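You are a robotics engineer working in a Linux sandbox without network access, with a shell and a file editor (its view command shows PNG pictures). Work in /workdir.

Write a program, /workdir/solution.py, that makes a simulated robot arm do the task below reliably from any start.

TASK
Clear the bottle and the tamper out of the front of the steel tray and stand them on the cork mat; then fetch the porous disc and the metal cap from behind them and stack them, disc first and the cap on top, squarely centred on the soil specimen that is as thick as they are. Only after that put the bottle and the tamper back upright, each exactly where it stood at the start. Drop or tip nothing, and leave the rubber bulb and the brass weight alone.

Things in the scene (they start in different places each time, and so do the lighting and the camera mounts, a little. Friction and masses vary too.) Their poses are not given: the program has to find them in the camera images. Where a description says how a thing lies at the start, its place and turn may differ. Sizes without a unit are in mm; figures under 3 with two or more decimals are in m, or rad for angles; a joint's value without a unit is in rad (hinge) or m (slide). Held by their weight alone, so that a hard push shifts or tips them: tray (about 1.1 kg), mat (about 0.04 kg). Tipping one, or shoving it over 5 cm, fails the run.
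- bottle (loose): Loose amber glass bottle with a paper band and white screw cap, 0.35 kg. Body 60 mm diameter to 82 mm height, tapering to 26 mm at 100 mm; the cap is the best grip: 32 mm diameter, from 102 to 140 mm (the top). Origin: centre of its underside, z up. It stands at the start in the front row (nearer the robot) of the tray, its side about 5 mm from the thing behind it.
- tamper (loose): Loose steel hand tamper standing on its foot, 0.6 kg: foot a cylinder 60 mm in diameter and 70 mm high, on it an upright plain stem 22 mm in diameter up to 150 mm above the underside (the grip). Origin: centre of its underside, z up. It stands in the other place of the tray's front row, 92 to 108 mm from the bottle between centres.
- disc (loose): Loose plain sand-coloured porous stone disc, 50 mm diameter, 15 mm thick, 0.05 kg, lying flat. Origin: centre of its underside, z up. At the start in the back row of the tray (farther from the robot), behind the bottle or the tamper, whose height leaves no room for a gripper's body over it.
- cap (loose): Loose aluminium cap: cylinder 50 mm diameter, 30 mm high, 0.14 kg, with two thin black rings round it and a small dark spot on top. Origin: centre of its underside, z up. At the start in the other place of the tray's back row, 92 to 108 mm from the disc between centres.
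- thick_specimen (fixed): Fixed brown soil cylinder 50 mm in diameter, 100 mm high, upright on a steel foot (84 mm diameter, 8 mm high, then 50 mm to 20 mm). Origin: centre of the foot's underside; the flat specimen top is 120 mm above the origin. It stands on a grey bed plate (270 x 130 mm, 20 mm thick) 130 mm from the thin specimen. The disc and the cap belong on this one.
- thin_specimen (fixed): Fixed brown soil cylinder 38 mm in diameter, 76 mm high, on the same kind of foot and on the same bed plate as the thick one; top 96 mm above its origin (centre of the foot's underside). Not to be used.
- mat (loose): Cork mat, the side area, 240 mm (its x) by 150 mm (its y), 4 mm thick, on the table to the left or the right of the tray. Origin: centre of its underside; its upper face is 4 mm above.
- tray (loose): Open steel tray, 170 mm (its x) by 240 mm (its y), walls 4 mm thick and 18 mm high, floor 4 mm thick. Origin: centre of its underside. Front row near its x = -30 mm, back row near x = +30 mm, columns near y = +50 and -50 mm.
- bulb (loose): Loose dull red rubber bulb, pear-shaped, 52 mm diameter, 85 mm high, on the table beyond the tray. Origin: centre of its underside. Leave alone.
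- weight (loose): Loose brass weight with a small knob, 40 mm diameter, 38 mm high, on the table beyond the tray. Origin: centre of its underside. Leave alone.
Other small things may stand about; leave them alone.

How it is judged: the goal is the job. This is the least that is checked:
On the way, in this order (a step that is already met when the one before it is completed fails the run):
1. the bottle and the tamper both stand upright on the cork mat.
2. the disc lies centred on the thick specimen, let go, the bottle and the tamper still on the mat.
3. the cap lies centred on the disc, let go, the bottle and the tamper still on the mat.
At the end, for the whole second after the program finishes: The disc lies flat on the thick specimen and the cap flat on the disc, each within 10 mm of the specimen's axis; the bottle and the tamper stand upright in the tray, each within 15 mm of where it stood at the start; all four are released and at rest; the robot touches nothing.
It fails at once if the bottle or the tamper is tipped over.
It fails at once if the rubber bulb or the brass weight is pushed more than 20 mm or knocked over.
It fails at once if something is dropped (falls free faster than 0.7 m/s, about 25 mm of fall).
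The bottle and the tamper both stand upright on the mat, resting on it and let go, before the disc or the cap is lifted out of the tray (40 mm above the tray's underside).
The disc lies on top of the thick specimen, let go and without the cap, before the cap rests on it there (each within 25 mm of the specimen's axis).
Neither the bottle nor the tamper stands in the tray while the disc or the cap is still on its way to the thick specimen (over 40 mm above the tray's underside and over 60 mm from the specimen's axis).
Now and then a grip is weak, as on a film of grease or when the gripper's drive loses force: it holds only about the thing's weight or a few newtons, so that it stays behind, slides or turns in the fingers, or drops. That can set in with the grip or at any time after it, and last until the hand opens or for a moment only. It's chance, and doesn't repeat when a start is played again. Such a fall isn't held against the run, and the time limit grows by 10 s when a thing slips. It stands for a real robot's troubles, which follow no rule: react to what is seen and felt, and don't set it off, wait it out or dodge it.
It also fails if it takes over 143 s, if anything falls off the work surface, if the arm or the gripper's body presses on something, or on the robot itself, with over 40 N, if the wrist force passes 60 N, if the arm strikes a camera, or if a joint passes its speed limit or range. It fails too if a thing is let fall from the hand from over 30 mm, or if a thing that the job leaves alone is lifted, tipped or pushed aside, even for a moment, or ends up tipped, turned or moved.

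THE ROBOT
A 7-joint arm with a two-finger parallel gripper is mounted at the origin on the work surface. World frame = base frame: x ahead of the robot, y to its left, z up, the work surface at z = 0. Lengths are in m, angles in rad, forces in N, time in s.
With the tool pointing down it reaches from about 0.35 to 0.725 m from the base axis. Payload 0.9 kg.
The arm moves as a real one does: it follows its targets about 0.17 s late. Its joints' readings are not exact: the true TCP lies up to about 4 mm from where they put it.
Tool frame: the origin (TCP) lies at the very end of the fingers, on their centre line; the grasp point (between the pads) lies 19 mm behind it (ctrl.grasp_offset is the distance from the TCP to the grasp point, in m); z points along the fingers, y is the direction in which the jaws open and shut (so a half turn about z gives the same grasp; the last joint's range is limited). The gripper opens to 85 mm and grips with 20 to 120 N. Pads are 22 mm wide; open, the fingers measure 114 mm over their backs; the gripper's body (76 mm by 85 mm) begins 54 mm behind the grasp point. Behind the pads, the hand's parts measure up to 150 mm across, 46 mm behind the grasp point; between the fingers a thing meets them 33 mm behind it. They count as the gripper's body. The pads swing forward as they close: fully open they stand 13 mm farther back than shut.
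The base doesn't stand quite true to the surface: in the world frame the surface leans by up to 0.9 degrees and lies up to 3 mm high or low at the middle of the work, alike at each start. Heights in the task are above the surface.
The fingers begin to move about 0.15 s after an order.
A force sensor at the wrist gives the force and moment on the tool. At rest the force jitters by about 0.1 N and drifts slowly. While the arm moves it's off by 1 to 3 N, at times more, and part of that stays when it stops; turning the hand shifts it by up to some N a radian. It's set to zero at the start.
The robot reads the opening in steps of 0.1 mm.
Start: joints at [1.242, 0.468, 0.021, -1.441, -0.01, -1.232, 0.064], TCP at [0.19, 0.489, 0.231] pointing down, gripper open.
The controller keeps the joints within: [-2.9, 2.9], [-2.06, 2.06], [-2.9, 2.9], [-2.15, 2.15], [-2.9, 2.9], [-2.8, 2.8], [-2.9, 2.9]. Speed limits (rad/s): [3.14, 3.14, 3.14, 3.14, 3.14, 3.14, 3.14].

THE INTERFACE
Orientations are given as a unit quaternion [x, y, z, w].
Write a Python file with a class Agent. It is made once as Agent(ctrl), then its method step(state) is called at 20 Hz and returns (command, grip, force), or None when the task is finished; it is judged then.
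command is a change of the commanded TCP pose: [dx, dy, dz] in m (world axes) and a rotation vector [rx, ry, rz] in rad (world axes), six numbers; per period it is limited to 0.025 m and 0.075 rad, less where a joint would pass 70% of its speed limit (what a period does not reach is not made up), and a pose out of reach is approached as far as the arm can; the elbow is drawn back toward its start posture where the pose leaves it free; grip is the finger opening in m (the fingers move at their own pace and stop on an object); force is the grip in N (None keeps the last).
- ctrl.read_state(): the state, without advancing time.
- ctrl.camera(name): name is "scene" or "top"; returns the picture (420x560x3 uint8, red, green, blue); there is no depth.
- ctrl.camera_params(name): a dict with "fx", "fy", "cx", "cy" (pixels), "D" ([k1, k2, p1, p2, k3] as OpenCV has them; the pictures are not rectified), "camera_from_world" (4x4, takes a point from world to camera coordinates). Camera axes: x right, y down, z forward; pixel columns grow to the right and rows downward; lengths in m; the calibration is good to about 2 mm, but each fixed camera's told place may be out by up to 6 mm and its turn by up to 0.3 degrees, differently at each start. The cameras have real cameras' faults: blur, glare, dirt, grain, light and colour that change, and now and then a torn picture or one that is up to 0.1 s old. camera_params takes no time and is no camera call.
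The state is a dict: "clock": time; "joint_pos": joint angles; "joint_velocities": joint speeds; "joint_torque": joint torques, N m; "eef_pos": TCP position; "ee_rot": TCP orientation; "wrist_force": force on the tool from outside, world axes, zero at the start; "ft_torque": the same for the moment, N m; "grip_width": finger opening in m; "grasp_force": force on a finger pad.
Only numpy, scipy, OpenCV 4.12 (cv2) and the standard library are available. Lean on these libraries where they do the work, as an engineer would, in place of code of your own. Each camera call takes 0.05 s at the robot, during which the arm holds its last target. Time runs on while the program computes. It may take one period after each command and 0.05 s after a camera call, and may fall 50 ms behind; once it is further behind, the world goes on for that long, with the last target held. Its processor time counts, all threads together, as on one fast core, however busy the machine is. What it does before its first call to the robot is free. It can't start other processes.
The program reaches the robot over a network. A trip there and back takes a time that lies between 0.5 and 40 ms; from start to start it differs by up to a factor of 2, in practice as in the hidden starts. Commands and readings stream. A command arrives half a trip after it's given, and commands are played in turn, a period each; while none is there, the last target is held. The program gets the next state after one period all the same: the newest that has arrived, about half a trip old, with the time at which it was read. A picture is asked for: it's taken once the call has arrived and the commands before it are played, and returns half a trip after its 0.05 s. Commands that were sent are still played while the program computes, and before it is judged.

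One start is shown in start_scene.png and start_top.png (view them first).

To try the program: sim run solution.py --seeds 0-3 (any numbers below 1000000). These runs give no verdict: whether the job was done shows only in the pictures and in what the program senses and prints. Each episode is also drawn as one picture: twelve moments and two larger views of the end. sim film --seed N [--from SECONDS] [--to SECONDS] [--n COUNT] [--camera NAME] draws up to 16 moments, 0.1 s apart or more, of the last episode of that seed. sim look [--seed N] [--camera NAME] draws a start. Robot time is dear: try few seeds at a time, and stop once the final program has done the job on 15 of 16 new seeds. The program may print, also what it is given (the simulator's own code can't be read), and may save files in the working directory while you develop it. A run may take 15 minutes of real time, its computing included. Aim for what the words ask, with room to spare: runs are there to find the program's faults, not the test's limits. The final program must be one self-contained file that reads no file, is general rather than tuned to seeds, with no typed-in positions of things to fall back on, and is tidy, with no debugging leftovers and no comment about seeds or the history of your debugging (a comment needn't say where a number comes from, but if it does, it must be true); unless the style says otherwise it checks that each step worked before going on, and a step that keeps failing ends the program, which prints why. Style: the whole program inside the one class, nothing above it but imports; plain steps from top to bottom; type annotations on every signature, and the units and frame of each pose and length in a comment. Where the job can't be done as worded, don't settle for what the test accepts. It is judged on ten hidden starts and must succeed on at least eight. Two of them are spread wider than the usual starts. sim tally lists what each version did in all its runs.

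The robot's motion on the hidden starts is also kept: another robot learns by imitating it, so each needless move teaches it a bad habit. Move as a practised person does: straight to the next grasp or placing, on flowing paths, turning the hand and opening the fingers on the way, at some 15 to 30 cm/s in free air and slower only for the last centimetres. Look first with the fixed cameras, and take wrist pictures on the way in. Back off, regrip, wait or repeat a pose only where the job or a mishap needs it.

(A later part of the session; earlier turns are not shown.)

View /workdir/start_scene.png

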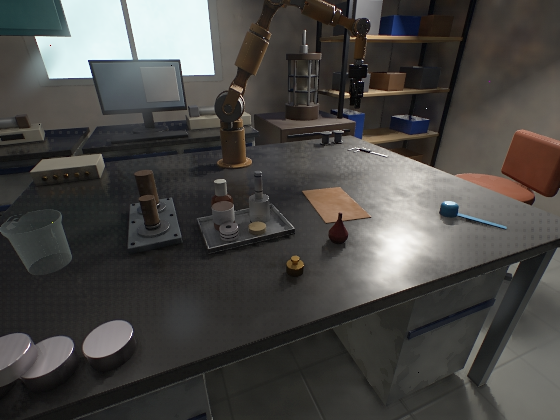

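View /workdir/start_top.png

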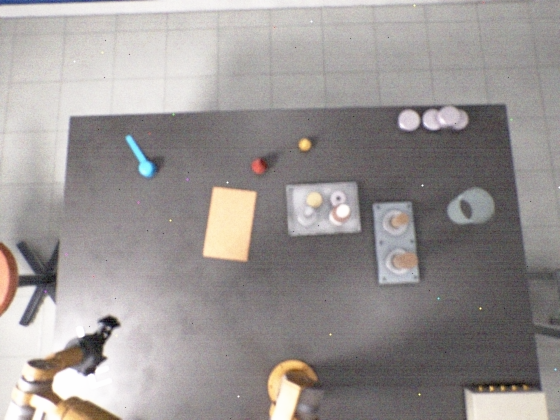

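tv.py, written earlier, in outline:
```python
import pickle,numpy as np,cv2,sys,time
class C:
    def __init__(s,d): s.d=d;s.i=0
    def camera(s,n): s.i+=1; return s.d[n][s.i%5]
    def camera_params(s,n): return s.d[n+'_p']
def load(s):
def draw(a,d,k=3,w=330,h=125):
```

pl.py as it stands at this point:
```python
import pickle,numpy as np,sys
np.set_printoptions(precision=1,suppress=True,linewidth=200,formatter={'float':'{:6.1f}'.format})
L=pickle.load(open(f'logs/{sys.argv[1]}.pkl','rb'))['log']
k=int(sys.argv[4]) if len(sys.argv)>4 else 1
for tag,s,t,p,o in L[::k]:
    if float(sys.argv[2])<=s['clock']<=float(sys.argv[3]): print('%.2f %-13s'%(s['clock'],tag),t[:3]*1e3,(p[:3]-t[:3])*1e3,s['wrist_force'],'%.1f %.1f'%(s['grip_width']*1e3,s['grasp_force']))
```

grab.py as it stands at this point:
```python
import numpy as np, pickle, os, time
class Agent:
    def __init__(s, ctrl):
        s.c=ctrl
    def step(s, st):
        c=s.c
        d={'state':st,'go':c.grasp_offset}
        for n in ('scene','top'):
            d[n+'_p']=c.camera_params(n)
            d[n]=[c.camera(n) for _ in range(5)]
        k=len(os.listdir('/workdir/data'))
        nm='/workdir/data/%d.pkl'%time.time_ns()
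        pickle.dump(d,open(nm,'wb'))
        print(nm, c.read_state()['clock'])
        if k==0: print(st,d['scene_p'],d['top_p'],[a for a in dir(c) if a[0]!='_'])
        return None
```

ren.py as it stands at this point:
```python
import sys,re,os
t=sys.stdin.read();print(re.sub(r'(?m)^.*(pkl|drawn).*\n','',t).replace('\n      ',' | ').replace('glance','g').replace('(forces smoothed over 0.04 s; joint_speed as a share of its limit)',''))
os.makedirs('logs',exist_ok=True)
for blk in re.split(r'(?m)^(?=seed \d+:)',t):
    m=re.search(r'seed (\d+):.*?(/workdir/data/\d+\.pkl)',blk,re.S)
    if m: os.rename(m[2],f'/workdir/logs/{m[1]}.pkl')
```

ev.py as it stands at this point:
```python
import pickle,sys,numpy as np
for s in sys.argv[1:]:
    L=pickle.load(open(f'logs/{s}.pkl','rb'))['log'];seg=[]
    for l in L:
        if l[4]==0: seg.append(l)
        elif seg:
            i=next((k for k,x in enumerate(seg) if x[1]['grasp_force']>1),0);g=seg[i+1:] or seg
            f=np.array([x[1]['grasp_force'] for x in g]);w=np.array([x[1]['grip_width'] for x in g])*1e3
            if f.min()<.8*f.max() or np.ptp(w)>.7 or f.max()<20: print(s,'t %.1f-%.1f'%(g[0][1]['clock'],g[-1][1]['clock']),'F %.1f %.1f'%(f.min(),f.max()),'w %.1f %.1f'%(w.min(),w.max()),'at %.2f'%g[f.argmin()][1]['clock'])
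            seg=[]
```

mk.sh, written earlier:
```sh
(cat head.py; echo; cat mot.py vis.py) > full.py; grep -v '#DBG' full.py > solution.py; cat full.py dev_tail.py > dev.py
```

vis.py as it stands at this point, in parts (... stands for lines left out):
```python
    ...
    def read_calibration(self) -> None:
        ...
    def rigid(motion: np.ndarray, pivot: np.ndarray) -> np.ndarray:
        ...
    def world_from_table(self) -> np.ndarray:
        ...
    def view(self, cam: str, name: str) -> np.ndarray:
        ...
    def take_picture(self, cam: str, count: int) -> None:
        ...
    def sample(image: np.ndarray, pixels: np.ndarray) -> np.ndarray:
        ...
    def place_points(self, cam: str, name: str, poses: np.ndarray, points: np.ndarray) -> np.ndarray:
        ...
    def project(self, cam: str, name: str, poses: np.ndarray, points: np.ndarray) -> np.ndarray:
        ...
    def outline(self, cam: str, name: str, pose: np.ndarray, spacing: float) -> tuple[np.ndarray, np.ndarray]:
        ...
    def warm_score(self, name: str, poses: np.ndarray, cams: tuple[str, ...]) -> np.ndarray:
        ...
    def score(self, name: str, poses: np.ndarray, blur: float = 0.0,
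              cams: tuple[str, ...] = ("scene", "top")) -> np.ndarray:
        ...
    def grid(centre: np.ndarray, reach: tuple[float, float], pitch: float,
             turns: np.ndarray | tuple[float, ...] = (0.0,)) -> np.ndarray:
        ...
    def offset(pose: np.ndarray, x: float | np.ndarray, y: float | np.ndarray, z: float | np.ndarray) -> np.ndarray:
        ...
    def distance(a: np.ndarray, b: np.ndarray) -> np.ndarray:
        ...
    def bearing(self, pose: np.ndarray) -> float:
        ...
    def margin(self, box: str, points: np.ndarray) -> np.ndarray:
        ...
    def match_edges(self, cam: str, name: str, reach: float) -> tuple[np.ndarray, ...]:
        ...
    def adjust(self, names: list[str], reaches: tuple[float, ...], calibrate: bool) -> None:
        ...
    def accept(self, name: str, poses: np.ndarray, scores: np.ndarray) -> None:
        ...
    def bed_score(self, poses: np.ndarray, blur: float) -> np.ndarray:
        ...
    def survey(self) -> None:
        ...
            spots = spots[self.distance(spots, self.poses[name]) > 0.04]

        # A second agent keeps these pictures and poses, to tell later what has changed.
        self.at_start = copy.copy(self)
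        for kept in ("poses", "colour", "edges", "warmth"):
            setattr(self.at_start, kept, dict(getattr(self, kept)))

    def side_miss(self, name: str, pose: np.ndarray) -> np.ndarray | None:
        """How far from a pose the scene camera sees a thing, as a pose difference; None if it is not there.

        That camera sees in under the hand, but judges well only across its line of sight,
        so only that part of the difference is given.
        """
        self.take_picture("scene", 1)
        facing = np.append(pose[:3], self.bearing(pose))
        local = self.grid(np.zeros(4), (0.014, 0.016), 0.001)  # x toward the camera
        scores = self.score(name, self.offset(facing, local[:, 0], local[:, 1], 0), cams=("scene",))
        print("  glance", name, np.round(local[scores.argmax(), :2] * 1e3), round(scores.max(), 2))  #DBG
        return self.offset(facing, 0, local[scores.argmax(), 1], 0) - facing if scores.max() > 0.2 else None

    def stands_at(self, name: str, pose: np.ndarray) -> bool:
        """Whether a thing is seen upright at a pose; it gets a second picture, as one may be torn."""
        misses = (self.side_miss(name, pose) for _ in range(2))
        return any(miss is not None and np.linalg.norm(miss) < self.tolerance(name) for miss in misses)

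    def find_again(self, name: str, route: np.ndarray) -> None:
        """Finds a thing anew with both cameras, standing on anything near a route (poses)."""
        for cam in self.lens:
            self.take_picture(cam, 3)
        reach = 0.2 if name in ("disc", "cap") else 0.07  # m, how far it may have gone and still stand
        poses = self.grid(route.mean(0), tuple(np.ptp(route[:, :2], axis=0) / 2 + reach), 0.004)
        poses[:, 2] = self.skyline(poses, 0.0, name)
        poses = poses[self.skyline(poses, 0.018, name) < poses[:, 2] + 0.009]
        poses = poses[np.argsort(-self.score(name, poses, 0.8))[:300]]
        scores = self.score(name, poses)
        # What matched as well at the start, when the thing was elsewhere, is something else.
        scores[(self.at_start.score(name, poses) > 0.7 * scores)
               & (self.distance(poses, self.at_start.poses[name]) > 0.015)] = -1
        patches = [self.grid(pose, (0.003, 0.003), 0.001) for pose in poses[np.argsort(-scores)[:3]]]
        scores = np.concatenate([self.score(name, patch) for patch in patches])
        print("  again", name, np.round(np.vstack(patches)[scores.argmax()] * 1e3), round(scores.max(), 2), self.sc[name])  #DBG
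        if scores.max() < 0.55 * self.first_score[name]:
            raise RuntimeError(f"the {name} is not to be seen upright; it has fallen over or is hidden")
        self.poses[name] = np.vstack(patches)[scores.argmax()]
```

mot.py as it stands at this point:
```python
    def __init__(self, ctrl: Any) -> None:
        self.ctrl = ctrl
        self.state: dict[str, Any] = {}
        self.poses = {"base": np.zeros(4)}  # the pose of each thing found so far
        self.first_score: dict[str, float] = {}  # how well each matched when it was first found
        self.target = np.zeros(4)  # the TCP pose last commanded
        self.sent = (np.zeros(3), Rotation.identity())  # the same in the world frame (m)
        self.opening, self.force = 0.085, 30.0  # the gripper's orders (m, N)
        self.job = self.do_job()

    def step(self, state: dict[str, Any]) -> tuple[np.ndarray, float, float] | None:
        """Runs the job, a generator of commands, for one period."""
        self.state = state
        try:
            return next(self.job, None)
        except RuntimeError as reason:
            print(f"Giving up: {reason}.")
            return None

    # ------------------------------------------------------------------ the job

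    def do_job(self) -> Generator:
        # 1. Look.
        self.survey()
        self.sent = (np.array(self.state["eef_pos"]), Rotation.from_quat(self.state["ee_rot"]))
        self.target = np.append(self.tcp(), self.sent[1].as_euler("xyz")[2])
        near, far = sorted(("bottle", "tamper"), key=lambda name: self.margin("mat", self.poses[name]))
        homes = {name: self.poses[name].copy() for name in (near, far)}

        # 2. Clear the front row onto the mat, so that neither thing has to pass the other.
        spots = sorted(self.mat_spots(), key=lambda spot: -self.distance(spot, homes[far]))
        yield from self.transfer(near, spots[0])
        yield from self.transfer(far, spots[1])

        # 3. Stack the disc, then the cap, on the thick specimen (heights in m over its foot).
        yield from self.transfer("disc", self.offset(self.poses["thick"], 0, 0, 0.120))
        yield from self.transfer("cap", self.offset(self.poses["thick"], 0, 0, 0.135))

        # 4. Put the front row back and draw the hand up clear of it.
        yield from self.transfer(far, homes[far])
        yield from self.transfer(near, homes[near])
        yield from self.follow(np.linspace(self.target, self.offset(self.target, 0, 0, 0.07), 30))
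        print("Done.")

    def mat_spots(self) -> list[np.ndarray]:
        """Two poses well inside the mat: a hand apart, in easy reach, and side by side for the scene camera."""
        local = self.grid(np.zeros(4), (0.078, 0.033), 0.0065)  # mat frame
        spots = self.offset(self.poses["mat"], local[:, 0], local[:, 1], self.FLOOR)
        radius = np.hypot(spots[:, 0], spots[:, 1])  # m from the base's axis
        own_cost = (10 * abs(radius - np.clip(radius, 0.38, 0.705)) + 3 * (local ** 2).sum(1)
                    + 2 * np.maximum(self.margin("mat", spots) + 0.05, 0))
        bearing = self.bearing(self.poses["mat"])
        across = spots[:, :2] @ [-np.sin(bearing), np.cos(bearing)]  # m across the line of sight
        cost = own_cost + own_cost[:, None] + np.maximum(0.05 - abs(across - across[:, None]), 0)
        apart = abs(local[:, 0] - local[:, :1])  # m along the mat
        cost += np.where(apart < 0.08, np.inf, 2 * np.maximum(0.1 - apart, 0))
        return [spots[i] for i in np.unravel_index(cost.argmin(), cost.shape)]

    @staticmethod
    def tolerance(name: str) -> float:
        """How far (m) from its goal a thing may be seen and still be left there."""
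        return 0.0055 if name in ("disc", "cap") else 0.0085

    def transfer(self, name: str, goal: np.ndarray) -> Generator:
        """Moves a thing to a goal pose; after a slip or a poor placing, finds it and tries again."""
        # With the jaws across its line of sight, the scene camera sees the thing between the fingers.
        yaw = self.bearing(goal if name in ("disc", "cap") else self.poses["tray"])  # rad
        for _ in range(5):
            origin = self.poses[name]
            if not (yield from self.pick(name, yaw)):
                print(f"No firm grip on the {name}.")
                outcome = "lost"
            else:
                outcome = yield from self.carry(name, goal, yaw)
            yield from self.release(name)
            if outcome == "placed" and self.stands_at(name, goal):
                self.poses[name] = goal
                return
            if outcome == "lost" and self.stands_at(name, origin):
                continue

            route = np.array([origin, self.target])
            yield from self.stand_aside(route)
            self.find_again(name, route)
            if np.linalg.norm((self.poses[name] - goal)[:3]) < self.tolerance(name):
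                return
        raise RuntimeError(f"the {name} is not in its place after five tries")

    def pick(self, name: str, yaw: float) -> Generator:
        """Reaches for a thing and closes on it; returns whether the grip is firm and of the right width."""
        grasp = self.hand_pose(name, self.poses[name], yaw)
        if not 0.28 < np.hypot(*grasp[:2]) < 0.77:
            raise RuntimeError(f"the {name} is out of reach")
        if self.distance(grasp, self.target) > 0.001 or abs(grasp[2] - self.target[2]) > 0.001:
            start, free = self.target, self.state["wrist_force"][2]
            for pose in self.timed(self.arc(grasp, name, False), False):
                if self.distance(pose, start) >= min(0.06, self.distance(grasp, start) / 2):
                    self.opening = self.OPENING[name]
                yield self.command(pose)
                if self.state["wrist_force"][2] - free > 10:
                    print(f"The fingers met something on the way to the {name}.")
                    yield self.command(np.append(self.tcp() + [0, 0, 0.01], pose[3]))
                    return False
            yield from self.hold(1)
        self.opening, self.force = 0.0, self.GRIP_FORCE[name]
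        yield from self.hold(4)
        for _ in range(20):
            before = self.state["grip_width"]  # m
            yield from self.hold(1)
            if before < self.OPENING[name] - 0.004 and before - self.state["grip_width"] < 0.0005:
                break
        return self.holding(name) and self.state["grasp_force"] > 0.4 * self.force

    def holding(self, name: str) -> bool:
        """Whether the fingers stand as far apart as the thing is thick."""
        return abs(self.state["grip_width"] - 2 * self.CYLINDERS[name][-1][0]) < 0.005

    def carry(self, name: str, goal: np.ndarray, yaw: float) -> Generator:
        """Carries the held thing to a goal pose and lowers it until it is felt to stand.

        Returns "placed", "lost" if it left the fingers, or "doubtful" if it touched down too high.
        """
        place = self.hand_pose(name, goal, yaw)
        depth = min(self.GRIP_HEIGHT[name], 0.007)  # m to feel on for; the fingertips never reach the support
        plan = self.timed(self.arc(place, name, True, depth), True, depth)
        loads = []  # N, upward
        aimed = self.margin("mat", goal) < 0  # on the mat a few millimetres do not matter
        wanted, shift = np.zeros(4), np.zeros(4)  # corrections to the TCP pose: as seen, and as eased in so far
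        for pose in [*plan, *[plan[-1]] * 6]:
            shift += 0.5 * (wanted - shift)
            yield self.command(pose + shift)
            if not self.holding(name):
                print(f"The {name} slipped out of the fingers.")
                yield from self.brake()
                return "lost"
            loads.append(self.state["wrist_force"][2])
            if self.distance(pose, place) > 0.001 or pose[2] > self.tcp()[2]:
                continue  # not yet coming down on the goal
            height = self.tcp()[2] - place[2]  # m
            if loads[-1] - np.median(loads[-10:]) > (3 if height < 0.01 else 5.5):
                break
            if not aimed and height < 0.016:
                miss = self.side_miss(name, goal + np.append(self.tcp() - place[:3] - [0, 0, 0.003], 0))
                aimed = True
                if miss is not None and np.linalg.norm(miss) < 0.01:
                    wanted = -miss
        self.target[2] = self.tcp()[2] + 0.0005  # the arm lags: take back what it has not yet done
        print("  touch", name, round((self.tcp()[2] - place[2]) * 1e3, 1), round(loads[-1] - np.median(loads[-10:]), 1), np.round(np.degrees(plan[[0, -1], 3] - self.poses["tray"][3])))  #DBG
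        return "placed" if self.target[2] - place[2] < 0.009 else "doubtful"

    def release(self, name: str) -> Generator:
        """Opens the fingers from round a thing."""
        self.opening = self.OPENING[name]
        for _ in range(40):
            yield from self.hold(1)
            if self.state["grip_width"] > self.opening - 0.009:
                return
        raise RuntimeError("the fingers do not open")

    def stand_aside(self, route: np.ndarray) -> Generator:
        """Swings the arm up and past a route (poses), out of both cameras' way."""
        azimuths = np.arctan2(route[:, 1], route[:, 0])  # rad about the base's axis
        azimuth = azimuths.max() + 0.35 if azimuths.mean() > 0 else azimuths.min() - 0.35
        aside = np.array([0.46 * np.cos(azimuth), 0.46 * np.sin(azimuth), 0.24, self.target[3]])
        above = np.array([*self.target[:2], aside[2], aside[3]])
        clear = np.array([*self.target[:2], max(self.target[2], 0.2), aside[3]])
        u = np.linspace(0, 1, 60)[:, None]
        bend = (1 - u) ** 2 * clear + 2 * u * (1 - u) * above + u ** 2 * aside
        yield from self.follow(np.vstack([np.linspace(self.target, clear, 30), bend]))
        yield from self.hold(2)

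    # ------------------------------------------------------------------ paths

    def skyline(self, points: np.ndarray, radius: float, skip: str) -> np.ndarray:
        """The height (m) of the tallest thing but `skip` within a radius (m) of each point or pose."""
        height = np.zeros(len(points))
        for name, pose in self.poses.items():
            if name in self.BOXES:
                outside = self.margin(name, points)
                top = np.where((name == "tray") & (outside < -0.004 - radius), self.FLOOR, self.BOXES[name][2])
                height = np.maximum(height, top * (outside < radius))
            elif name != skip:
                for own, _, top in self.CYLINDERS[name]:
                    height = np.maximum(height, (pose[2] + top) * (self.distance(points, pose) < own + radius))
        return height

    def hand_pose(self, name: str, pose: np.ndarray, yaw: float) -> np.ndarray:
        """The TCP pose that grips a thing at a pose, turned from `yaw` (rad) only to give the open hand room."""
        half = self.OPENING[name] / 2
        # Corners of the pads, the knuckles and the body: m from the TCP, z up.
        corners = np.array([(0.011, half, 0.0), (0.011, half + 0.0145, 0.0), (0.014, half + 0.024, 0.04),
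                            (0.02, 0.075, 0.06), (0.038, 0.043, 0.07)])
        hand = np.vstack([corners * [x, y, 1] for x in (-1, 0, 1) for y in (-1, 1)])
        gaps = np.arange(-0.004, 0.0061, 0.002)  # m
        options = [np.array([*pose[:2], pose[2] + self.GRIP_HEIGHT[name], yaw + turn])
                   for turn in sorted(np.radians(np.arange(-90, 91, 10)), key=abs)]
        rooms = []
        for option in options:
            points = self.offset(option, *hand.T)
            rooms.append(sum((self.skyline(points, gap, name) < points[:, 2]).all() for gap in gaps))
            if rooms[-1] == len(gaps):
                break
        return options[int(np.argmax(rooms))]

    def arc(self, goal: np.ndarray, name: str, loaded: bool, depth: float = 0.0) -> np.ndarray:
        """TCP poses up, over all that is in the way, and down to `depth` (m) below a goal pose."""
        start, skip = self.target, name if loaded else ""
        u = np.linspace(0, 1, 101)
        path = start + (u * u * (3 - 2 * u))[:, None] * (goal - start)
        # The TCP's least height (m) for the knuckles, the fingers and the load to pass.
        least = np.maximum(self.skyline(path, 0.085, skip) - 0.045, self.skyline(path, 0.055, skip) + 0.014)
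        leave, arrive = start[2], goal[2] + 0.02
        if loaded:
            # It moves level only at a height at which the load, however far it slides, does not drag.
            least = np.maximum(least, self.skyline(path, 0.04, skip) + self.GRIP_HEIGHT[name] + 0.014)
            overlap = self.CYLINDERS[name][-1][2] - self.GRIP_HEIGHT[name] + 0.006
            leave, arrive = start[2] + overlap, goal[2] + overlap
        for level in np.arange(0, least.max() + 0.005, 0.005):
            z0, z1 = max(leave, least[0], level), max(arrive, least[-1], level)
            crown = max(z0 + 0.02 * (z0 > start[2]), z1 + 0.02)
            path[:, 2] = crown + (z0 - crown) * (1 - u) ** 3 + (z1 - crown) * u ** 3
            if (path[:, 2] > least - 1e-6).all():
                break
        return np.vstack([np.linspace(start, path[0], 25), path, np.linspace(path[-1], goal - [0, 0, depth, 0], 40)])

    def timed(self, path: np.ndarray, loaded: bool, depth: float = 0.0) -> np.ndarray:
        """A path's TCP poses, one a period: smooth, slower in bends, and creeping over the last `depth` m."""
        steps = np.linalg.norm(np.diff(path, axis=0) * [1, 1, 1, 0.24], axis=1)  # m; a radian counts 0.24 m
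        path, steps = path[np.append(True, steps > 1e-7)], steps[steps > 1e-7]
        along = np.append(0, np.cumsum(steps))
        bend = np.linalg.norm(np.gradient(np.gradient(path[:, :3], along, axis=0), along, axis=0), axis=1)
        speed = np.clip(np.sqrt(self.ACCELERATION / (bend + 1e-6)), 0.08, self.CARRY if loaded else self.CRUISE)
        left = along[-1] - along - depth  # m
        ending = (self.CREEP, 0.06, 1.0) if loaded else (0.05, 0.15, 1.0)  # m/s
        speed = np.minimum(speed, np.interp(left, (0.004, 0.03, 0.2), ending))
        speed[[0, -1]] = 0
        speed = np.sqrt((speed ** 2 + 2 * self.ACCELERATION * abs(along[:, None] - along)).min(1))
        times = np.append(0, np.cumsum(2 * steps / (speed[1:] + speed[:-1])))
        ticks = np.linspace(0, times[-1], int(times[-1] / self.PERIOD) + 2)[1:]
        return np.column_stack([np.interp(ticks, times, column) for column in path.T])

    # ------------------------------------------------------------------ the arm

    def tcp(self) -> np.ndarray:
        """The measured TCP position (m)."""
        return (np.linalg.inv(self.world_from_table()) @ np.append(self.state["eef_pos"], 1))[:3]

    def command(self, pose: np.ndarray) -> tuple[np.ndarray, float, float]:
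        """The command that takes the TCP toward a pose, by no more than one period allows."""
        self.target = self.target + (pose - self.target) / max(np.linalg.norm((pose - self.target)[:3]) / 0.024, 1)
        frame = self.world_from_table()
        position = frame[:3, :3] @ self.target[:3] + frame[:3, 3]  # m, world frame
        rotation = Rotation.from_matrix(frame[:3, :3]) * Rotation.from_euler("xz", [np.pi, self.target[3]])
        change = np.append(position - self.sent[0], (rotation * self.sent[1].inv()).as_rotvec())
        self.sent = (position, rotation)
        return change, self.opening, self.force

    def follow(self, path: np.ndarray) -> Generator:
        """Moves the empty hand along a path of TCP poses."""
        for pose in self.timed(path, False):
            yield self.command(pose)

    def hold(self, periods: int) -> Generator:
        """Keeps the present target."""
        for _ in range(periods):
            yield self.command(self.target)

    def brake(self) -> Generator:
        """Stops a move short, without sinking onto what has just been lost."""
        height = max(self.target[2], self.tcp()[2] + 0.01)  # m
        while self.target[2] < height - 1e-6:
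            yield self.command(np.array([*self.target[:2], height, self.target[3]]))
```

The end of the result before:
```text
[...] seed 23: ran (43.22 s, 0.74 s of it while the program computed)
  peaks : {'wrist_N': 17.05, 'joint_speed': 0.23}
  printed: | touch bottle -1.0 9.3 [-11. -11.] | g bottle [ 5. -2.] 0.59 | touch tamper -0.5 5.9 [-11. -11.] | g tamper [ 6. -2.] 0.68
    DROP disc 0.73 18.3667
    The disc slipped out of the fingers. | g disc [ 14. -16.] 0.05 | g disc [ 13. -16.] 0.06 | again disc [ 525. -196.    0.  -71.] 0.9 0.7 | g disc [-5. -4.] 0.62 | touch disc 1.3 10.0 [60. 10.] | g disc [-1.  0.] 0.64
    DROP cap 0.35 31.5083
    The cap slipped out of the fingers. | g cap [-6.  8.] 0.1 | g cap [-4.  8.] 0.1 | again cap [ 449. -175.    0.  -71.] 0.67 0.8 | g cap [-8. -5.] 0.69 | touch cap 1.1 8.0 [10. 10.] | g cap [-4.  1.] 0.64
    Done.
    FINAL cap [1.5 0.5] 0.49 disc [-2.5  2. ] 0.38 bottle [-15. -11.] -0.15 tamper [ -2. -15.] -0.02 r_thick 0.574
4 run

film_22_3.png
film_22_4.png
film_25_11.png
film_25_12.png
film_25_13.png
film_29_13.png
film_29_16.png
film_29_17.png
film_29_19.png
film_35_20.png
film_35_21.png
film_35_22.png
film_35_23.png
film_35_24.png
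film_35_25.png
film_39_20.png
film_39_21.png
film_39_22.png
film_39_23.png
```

```bash
cd /workdir; cat > t7.py <<'E'
from tv import *
rows=[]
for s in sys.argv[1:]:
    D=pickle.load(open(f'logs/{s}.pkl','rb'));a=Agent(C(D));a.survey()
    P=D['pics'][10:]
    for i in range(len(P)-1):
        if P[i][1]=='scene' and P[i+1][1]=='top' and i<len(P)-5:
            r=[]
            for _,cam,im in P[i:i+2]:
                c=a.project(cam,'tray',(a.poses['thick']+a.poses['tray'])/2,np.array([[0,0,.04]]))[0,0].astype(int)
                r.append(cv2.resize(im[c[1]-50:c[1]+50,c[0]-90:c[0]+90,::-1],None,fx=4,fy=4,interpolation=cv2.INTER_CUBIC))
            rows.append(np.hstack(r))
cv2.imwrite('a.png',np.vstack(rows))
E
python3 t7.py 21 22
```

View /workdir/a.png

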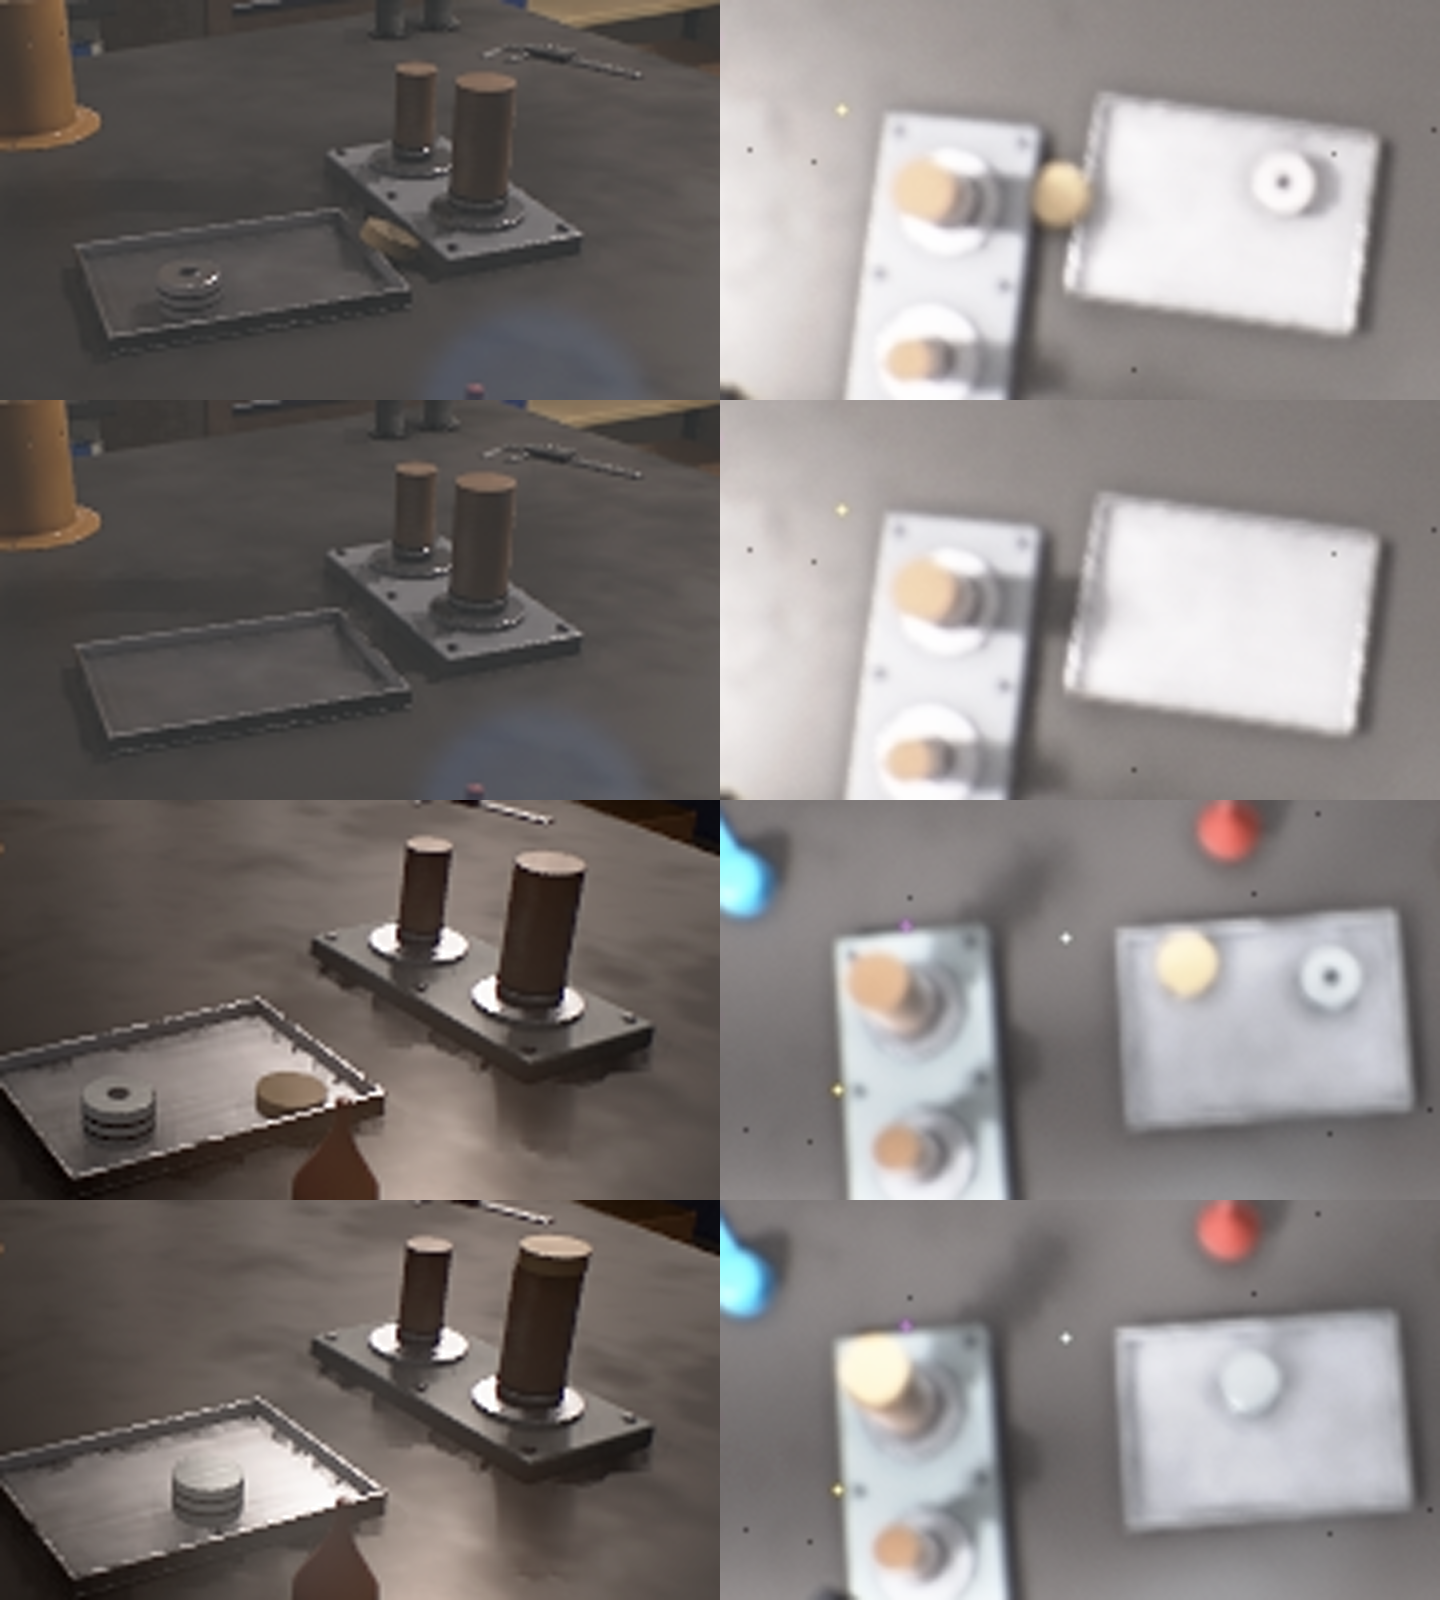

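```bash
cd /workdir; sim film --seed 21 --from 37 --to 39.2 --n 12 --camera scene; python3 pl.py 21 37.1 38.6 2; cp $(ls -t pics/* | head -1) a.png
```

View /workdir/a.png

```text
picture: /workdir/pics/part_0_21.png
37.10               [ 489.8  104.4  179.6] [   1.0  -51.8  -26.5] [  -0.2   -0.5   -0.8] 48.8 26.1
37.20               [ 488.9  127.0  186.7] [   1.2  -53.9  -21.9] [  -0.8    0.5   -0.1] 48.8 26.1
37.30               [ 487.9  150.0  192.2] [   1.4  -55.4  -17.7] [  -0.5   -0.3   -2.3] 48.8 26.1
37.40               [ 486.9  173.3  196.3] [   1.5  -56.5  -13.9] [   0.3   -0.8   -0.9] 48.8 26.1
37.50               [ 485.9  196.9  198.8] [   1.7  -57.2   -9.4] [  -0.3   -0.6   -1.4] 48.8 26.1
37.60               [ 484.9  220.5  199.9] [   2.1  -57.6   -4.1] [   0.8   -0.5   -0.3] 48.8 26.1
37.70               [ 483.9  243.1  199.1] [   2.2  -56.8    0.1] [   0.3    0.5   -0.5] 48.8 26.1
37.80               [ 483.2  258.8  196.6] [   2.0  -48.9    4.1] [  -0.0    0.1   -0.7] 48.8 26.1
37.90               [ 483.0  263.8  210.7] [   1.4  -31.4  -10.0] [  -0.0   -0.6   -0.1] 58.3 0.0
38.00               [ 483.0  263.8  210.7] [   0.5  -13.6  -11.5] [  -0.1    0.4   -0.1] 57.5 0.0
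38.10               [ 483.0  263.8  210.7] [  -0.6   -4.5   -6.1] [  -0.1   -0.1    0.4] 43.1 0.0
38.20               [ 483.0  263.8  210.7] [   0.6   -1.5   -1.7] [   0.1    0.0    0.1] 48.8 0.0
38.30               [ 483.0  263.9  211.7] [   0.4   -1.2   -1.7] [   0.3   -0.7   -0.3] 63.5 0.0
38.56               [ 479.5  265.4  218.3] [   3.7   -1.7   -7.7] [   0.2   -0.2   -0.1] 70.0 0.0
```

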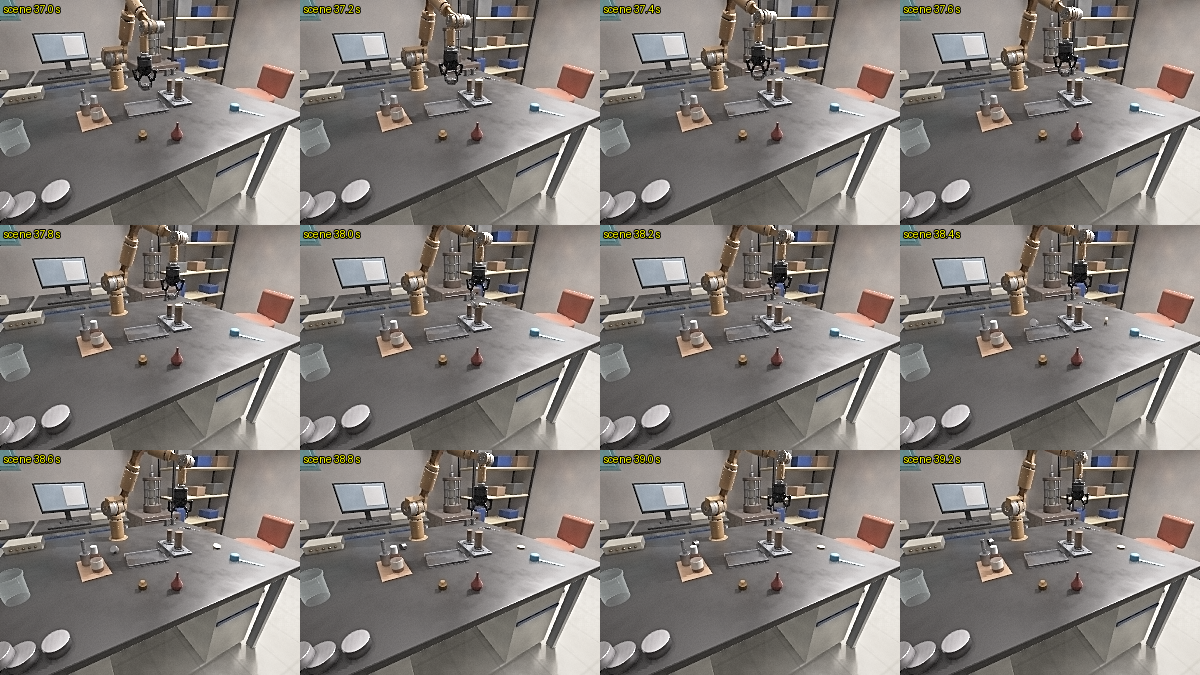

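```bash
cd /workdir; python3 - <<'E'
v=open('vis.py').read()
a=v.index("    def side_miss");b=v.index("    def find_again")
v=v[:a]+'''    def glance(self, name: str, pose: np.ndarray) -> tuple[float, float, float]:
        """Looks for a thing near a pose with the scene camera, which sees in under the hand.

        Returns its offset (m) toward the camera, which is rough; its offset (m) across the
        line of sight, which is good; and how well it matches.
        """
        self.take_picture("scene", 1)
        local = self.grid(np.zeros(4), (0.015, 0.015), 0.001)
        poses = self.offset(np.append(pose[:3], self.bearing(pose)), local[:, 0], local[:, 1], 0)
        scores = self.score(name, poses, cams=("scene",))
        print("  glance", name, np.round(local[scores.argmax(), :2] * 1e3), round(scores.max(), 2))  #DBG
        return *local[scores.argmax(), :2], scores.max()

    def stands_at(self, name: str, pose: np.ndarray, slack: float) -> bool:
        """Whether a thing is seen upright at a pose, give or take `slack` (m) toward the camera."""
        for _ in range(2):  # one picture may be torn
            toward, across, match = self.glance(name, pose)
            if match > 0.22 and abs(toward) < slack and abs(across) < self.tolerance(name):
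                return True
        return False

'''+v[b:]
v=v.replace("reach = 0.2 if","reach = 0.28 if")
open('vis.py','w').write(v)
m=open('mot.py').read()
m=m.replace("stands_at(name, goal)","stands_at(name, goal, 0.0145)").replace("stands_at(name, origin):\n                continue","stands_at(name, origin, 0.0045):\n                continue  # it stayed behind")
a=m.index("                miss = self.side_miss");b=m.index("        self.target[2] = self.tcp()[2] + 0.0005")
m=m[:a]+'''                aimed = True
                expected = goal + np.append(self.tcp() - place[:3] - [0, 0, 0.003], 0)  # pose, as it sinks on
                _, across, match = self.glance(name, expected)
                if match > 0.3 and abs(across) < 0.009:
                    wanted[:2] = 0.8 * across * np.array([np.sin(self.bearing(goal)), -np.cos(self.bearing(goal))])
'''+m[b:]
m=m.replace('''                return
        raise RuntimeError(f"the {name} is not in''','''                return
            seat = self.offset(self.poses["thick"], 0, 0, 0.120)  # the disc's pose on the specimen
            if name == "cap" and self.poses[name][2] < seat[2] and not self.stands_at("disc", seat, 0.0085):
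                print("The falling cap may have moved the disc.")
                self.find_again("disc", route)
                if np.linalg.norm((self.poses["disc"] - seat)[:3]) > self.tolerance("disc"):
                    yield from self.transfer("disc", seat)
        raise RuntimeError(f"the {name} is not in''')
open('mot.py','w').write(m)
E
sh mk.sh; sim run grab.py --seeds 100-123 | python3 ren.py >/dev/null; OMP_NUM_THREADS=1 python3 tv.py $(seq 100 123) | grep -v '^   '
```

```bash
cd /workdir; sim run dev.py --seeds 26-31 | python3 ren.py; python3 ev.py $(seq 26 31)
```

```text
100 0.6s [0.76, 0.52, 0.6, 0.9, 0.66, 0.64, 0.66, 0.39, 0.4] tab [-1.2 -3.1  4.4] [-30.8  54.7] [-29.6 -46.5] [ 28.8 -64.2] [30.  47.2] [66.9 -0.1] [-64.6   1.3]
101 0.5s [0.7, 0.65, 0.71, 0.91, 0.57, 0.8, 0.78, 0.55, 0.55] tab [-1.7 -0.4  8.3] [-30.5  49.8] [-32.5 -47.5] [31.1 50.8] [ 30.1 -49.4] [65.9  0.3] [-64.1   0.5]
102 0.6s [0.76, 0.61, 0.69, 0.96, 0.75, 0.69, 0.84, 0.53, 0.52] tab [-0.8  3.9  4.4] [-29.9  52.6] [-31. -49.] [ 30.6 -51.9] [28.8 49.3] [64.6 -0.3] [-65.5  -0.1]
103 0.6s [0.84, 0.56, 0.66, 0.84, 0.56, 0.73, 0.72, 0.54, 0.48] tab [-1.3 -4.4  6.1] [-31.5 -53.4] [-26.9  44.6] [ 26.5 -59. ] [29.3 43.7] [64.8 -1.8] [-63.4  -2.8]
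104 0.6s [0.83, 0.58, 0.67, 0.92, 0.8, 0.78, 0.65, 0.57, 0.3] tab [-2.  -5.2  6.7] [-33.2 -41.5] [-28.  50.] [ 29.5 -59. ] [30.2 51.4] [65.7 -0.4] [-63.8  -0.5]
105 0.6s [0.57, 0.58, 0.7, 0.9, 0.52, 0.71, 0.64, 0.46, 0.35] tab [-0.2  1.5  5.6] [-27.9 -51.9] [-27.5  49. ] [30.5 49.8] [ 33.3 -50.8] [63.7 -0.1] [-65.7  -0.4]
106 0.6s [0.76, 0.6, 0.67, 0.84, 0.57, 0.76, 0.58, 0.52, 0.36] tab [-0.5 -1.   7.9] [-31.1  46.6] [-29.5 -53. ] [31.3 44.6] [ 28.7 -51.2] [64.8  1.1] [-64.3   0.9]
107 0.5s [0.62, 0.59, 0.74, 1.09, 0.69, 0.74, 0.86, 0.51, 0.65] tab [-2.9 -1.   8.6] [-31.4  48.4] [-30.5 -65.9] [ 28.4 -55.1] [28.5 49.4] [65.3 -0.1] [-64.7   0.5]
108 0.5s [0.7, 0.7, 0.7, 0.97, 0.52, 0.88, 0.65, 0.56, 0.37] tab [-1.4 -2.1  7.3] [-29.  -63.4] [-27.5  34.5] [ 28.2 -54.8] [30.5 46.2] [65.7  0.2] [-64.2   0.5]
109 0.5s [0.81, 0.54, 0.69, 0.73, 0.52, 0.72, 0.82, 0.63, 0.55] tab [-1.1 -3.2  9. ] [-28.3  64.4] [-28.  -47.4] [31.3 50.9] [ 31.9 -31. ] [64.8 -0.9] [-62.4  -1.7]
110 0.6s [0.65, 0.51, 0.7, 0.94, 0.56, 0.75, 0.88, 0.48, 0.57] tab [-1.6 -2.8  6.7] [-28.6  52.4] [-29. -51.] [ 28.  -48.1] [31.7 52.2] [65.1 -0.7] [-66.1   0.6]
111 0.5s [0.83, 0.63, 0.63, 0.87, 0.74, 0.71, 0.7, 0.59, 0.43] tab [-1.3 -3.   6. ] [-32.1 -45. ] [-32.  53.] [29.  16.2] [ 31.7 -64.9] [64.8  0.9] [-64.5   1.2]
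112 0.6s [0.8, 0.56, 0.61, 0.8, 0.75, 0.62, 0.8, 0.59, 0.5] tab [-1.8 -3.4  8.1] [-32.9  47.2] [-31.5 -51.6] [27.5 49.7] [ 27.5 -54.7] [65.6  0.7] [-65.1   0.2]
113 0.6s [0.79, 0.57, 0.67, 0.95, 0.76, 0.8, 0.66, 0.64, 0.41] tab [-0.3 -1.4  5.1] [-29.7 -54.8] [-25.5  52.4] [31.2 52.9] [ 31.1 -29. ] [64.1 -1.6] [-64.5  -1.1]
114 0.7s [0.78, 0.59, 0.69, 0.94, 0.78, 0.57, 0.68, 0.6, 0.41] tab [-0.1 -0.2  6.5] [-32.4 -53.1] [-30.   49.9] [27.9 26.4] [ 27.2 -67.7] [64.8 -1.2] [-65.3  -0.8]
115 0.5s [0.7, 0.56, 0.54, 1.08, 0.73, 0.71, 0.69, 0.59, 0.3] tab [-1.4 -2.3  5.3] [-33.7 -49.1] [-30.6  46.4] [27.1 53. ] [ 27.9 -49. ] [63.3 -0.3] [-67.1   0.1]
116 0.6s [0.46, 0.56, 0.62, 0.76, 0.51, 0.66, 0.71, 0.59, 0.37] tab [-1.2 -2.   8.9] [-31.6  52.7] [-29.  -53.1] [ 29.  -49.5] [28.8 48. ] [65.4  1.1] [-63.8   0.8]
117 0.5s [0.76, 0.6, 0.67, 0.74, 0.69, 0.49, 0.71, 0.64, 0.44] tab [-1.3  1.3  6.8] [-32.1  52.8] [-29.  -53.5] [27.3 51.6] [ 29.2 -54.5] [65.6  0.8] [-64.3   0.6]
118 0.5s [0.13, 0.1, 0.6, 0.6, 0.41, 0.65, 0.58, 0.54, 0.41] tab [-1.  -0.4  5. ] [-28.7  55.8] [-26.1 -45.1] [27.5 54.4] [ 30.7 -55.3] [72.3  0.6] [-60.2  -3.7]
119 0.5s [0.74, 0.48, 0.7, 0.65, 0.4, 0.76, 0.76, 0.45, 0.46] tab [-1.4 -4.5  5.9] [-31.   51.2] [-30.4 -38.4] [30.1 33.1] [ 29.4 -50.3] [63.8  0.3] [-66.7   0.2]
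120 0.6s [0.83, 0.59, 0.66, 1.06, 0.67, 0.81, 0.8, 0.59, 0.41] tab [-1.1 -4.2  5.1] [-33.2 -47.8] [-29.5  44. ] [ 29.5 -52.6] [29.7 47.7] [66.  -1.3] [-63.2  -0.4]
121 0.6s [0.8, 0.57, 0.6, 0.99, 0.81, 0.73, 0.74, 0.63, 0.37] tab [-1.5 -0.6  6.1] [-30.4 -51.2] [-29.  42.] [25.1 45.8] [ 30.2 -55.4] [65.1  0.9] [-64.5   0.7]
122 0.5s [0.81, 0.56, 0.69, 0.9, 0.73, 0.79, 0.67, 0.61, 0.39] tab [-1.5 -0.7  8.1] [-30.5  62.1] [-27.4 -32.7] [ 29.5 -53.1] [27.2 57.4] [64.4  0.4] [-66.2   1. ]
123 0.5s [0.76, 0.52, 0.55, 0.99, 0.71, 0.72, 0.57, 0.44, 0.36] tab [-0.4 -1.1  7.7] [-32.9  59.4] [-28.4 -53.4] [ 24.9 -65.3] [31.4 49.6] [65.5  1.8] [-64.2   1.8]
```

```text
seed 26: ran (43.71 s, 0.57 s of it while the program computed)
  peaks : {'wrist_N': 14.73, 'joint_speed': 0.2}
  printed: | touch tamper -0.9 9.5 [-33. -33.] | g tamper [-1. -1.] 0.67 | touch bottle 1.4 6.2 [-33. -33.] | g bottle [-5.  0.] 0.72 | g disc [-10.  -2.] 0.64 | touch disc -2.0 0.0 [-47. -47.] | g disc [-4.  0.] 0.66 | g cap [-3.  0.] 0.52 | touch cap 1.3 8.2 [-47. -47.] | g cap [ 1. -1.] 0.59 | g bottle [-8.  0.] 0.66 | touch bottle 0.9 9.3 [-33. -33.] | g bottle [-4.  0.] 0.69 | g tamper [-3. -1.] 0.62 | touch tamper 0.6 9.6 [-33. -33.] | g tamper [ 2. -1.] 0.61
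    Done.
    FINAL cap [ 0. -1.] 0.75 disc [-1.5  3.5] 0.33 bottle [-0.5  0. ] 0.76 tamper [ 2. -2.] 0.66 r_thick 0.690
seed 27: ran (44.78 s, 0.75 s of it while the program computed)
  peaks : {'wrist_N': 17.95, 'joint_speed': 0.25}
  printed: | touch bottle -0.4 9.0 [-8. -8.] | g bottle [2. 1.] 0.56 | touch tamper -0.1 9.7 [-8. -8.] | g tamper [ 2. -2.] 0.74 | g disc [-3. -3.] 0.53 | touch disc 2.1 8.9 [13. 13.] | g disc [-3. -1.] 0.6 | g cap [-3. -3.] 0.57 | touch cap 1.9 9.9 [13. 13.] | g cap [-2. -2.] 0.59 | g tamper [ 3. -3.] 0.53 | touch tamper 1.9 15.5 [-8. -8.] | g tamper [1. 0.] 0.64 | g bottle [-2. -2.] 0.67 | touch bottle 1.1 10.1 [-8. -8.] | g bottle [ 1. -1.] 0.67
    Done.
    FINAL cap [-2. -1.] 0.81 disc [-4.  -1.5] 0.38 bottle [ 2. -1.] 0.73 tamper [ 1. -1.] 0.61 r_thick 0.590
seed 28: ran (43.57 s, 0.47 s of it while the program computed)
  peaks : {'wrist_N': 10.42, 'joint_speed': 0.22}
  printed: | touch bottle -1.5 6.9 [-22. -22.] | g bottle [0. 0.] 0.68 | touch tamper 0.1 5.8 [-22. -22.] | g tamper [0. 1.] 0.83 | g disc [-7. -3.] 0.63 | touch disc 2.3 7.4 [2. 2.] | g disc [-4.  0.] 0.73 | g cap [-1. -1.] 0.62 | touch cap 2.7 7.7 [2. 2.] | g cap [-2. -1.] 0.76 | g tamper [0. 0.] 0.54 | touch tamper 2.1 10.8 [-22. -22.] | g tamper [1. 0.] 0.6 | g bottle [-8. -1.] 0.65 | touch bottle 1.4 7.8 [-22. -22.] | g bottle [-1.  0.] 0.62
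    Done.
    FINAL cap [ 0. -1.] 0.92 disc [ 1.  -0.5] 0.34 bottle [-0.5  0. ] 0.64 tamper [ 0.5 -0.5] 0.59 r_thick 0.623
seed 29: ran (45.5 s, 0.72 s of it while the program computed)
  peaks : {'wrist_N': 20.94, 'joint_speed': 0.29}
  printed: | touch bottle -1.4 6.1 [-21. -21.] | g bottle [0. 2.] 0.51 | touch tamper 0.1 12.3 [-21. -21.] | g tamper [1. 0.] 0.5 | g disc [-5. -3.] 0.61 | touch disc 2.8 11.8 [6. 6.] | g disc [-4. -3.] 0.61 | g cap [-4. -5.] 0.5 | touch cap 2.6 5.9 [6. 6.] | g cap [-6.  0.] 0.46 | g tamper [2. 0.] 0.42 | touch tamper 1.7 18.6 [-21. -21.] | g tamper [ 3. -2.] 0.46 | g bottle [-8. -1.] 0.57 | touch bottle 2.2 13.3 [-21. -21.] | g bottle [-2.  0.] 0.57
    Done.
    FINAL cap [-1.5 -0.5] 0.71 disc [-6.5 -1.5] 0.36 bottle [-0.5  0.5] 0.66 tamper [ 3.  -1.5] 0.43 r_thick 0.505
seed 30: ran (46.24 s, 0.62 s of it while the program computed)
  peaks : {'wrist_N': 16.37, 'joint_speed': 0.25}
  printed: | touch bottle -1.7 8.6 [-20. -20.] | g bottle [-2. -2.] 0.77 | touch tamper 0.3 7.7 [-20. -20.] | g tamper [-4.  0.] 0.54 | g disc [-4. -1.] 0.57 | touch disc 1.9 8.0 [-44. -44.] | g disc [-2.  1.] 0.64 | g cap [-1. -6.] 0.45 | touch cap 2.2 4.8 [-44. -44.] | g cap [5. 4.] 0.4 | g tamper [-1. -1.] 0.51 | touch tamper 2.0 7.7 [-20. -20.] | g tamper [ 1. -1.] 0.52 | g bottle [-1. -1.] 0.75 | touch bottle 2.1 8.7 [-20. -20.] | g bottle [-1. -1.] 0.78
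    Done.
    FINAL cap [2.5 3.5] 0.70 disc [-0.5  7. ] 0.36 bottle [ 0. -1.] 0.79 tamper [ 0.5 -1.5] 0.56 r_thick 0.630
seed 31: ran (44.07 s, 0.54 s of it while the program computed)
  peaks : {'wrist_N': 12.21, 'joint_speed': 0.25}
  printed: | touch tamper -1.5 6.1 [-16. -16.] | g tamper [ 4. -2.] 0.63 | touch bottle 1.0 6.6 [-16. -16.] | g bottle [-1.  0.] 0.69 | g disc [-4. -2.] 0.7 | touch disc 2.6 10.3 [5. 5.] | g disc [-4. -2.] 0.67 | g cap [-1. -4.] 0.63 | touch cap 2.6 10.2 [5. 5.] | g cap [-4.  1.] 0.68 | g bottle [-4. -2.] 0.68 | touch bottle 1.0 10.7 [-16. -16.] | g bottle [-1. -1.] 0.73 | g tamper [-1. -2.] 0.45 | touch tamper 1.8 3.7 [-16. -16.] | g tamper [ 1. -2.] 0.51
    Done.
    FINAL cap [-2.   0.5] 0.82 disc [-3.5  0.5] 0.40 bottle [ 0. -1.] 0.78 tamper [ 2. -2.] 0.53 r_thick 0.567
6 run

26 t 18.2-21.5 F 13.4 26.8 w 48.7 49.4 at 18.78
```

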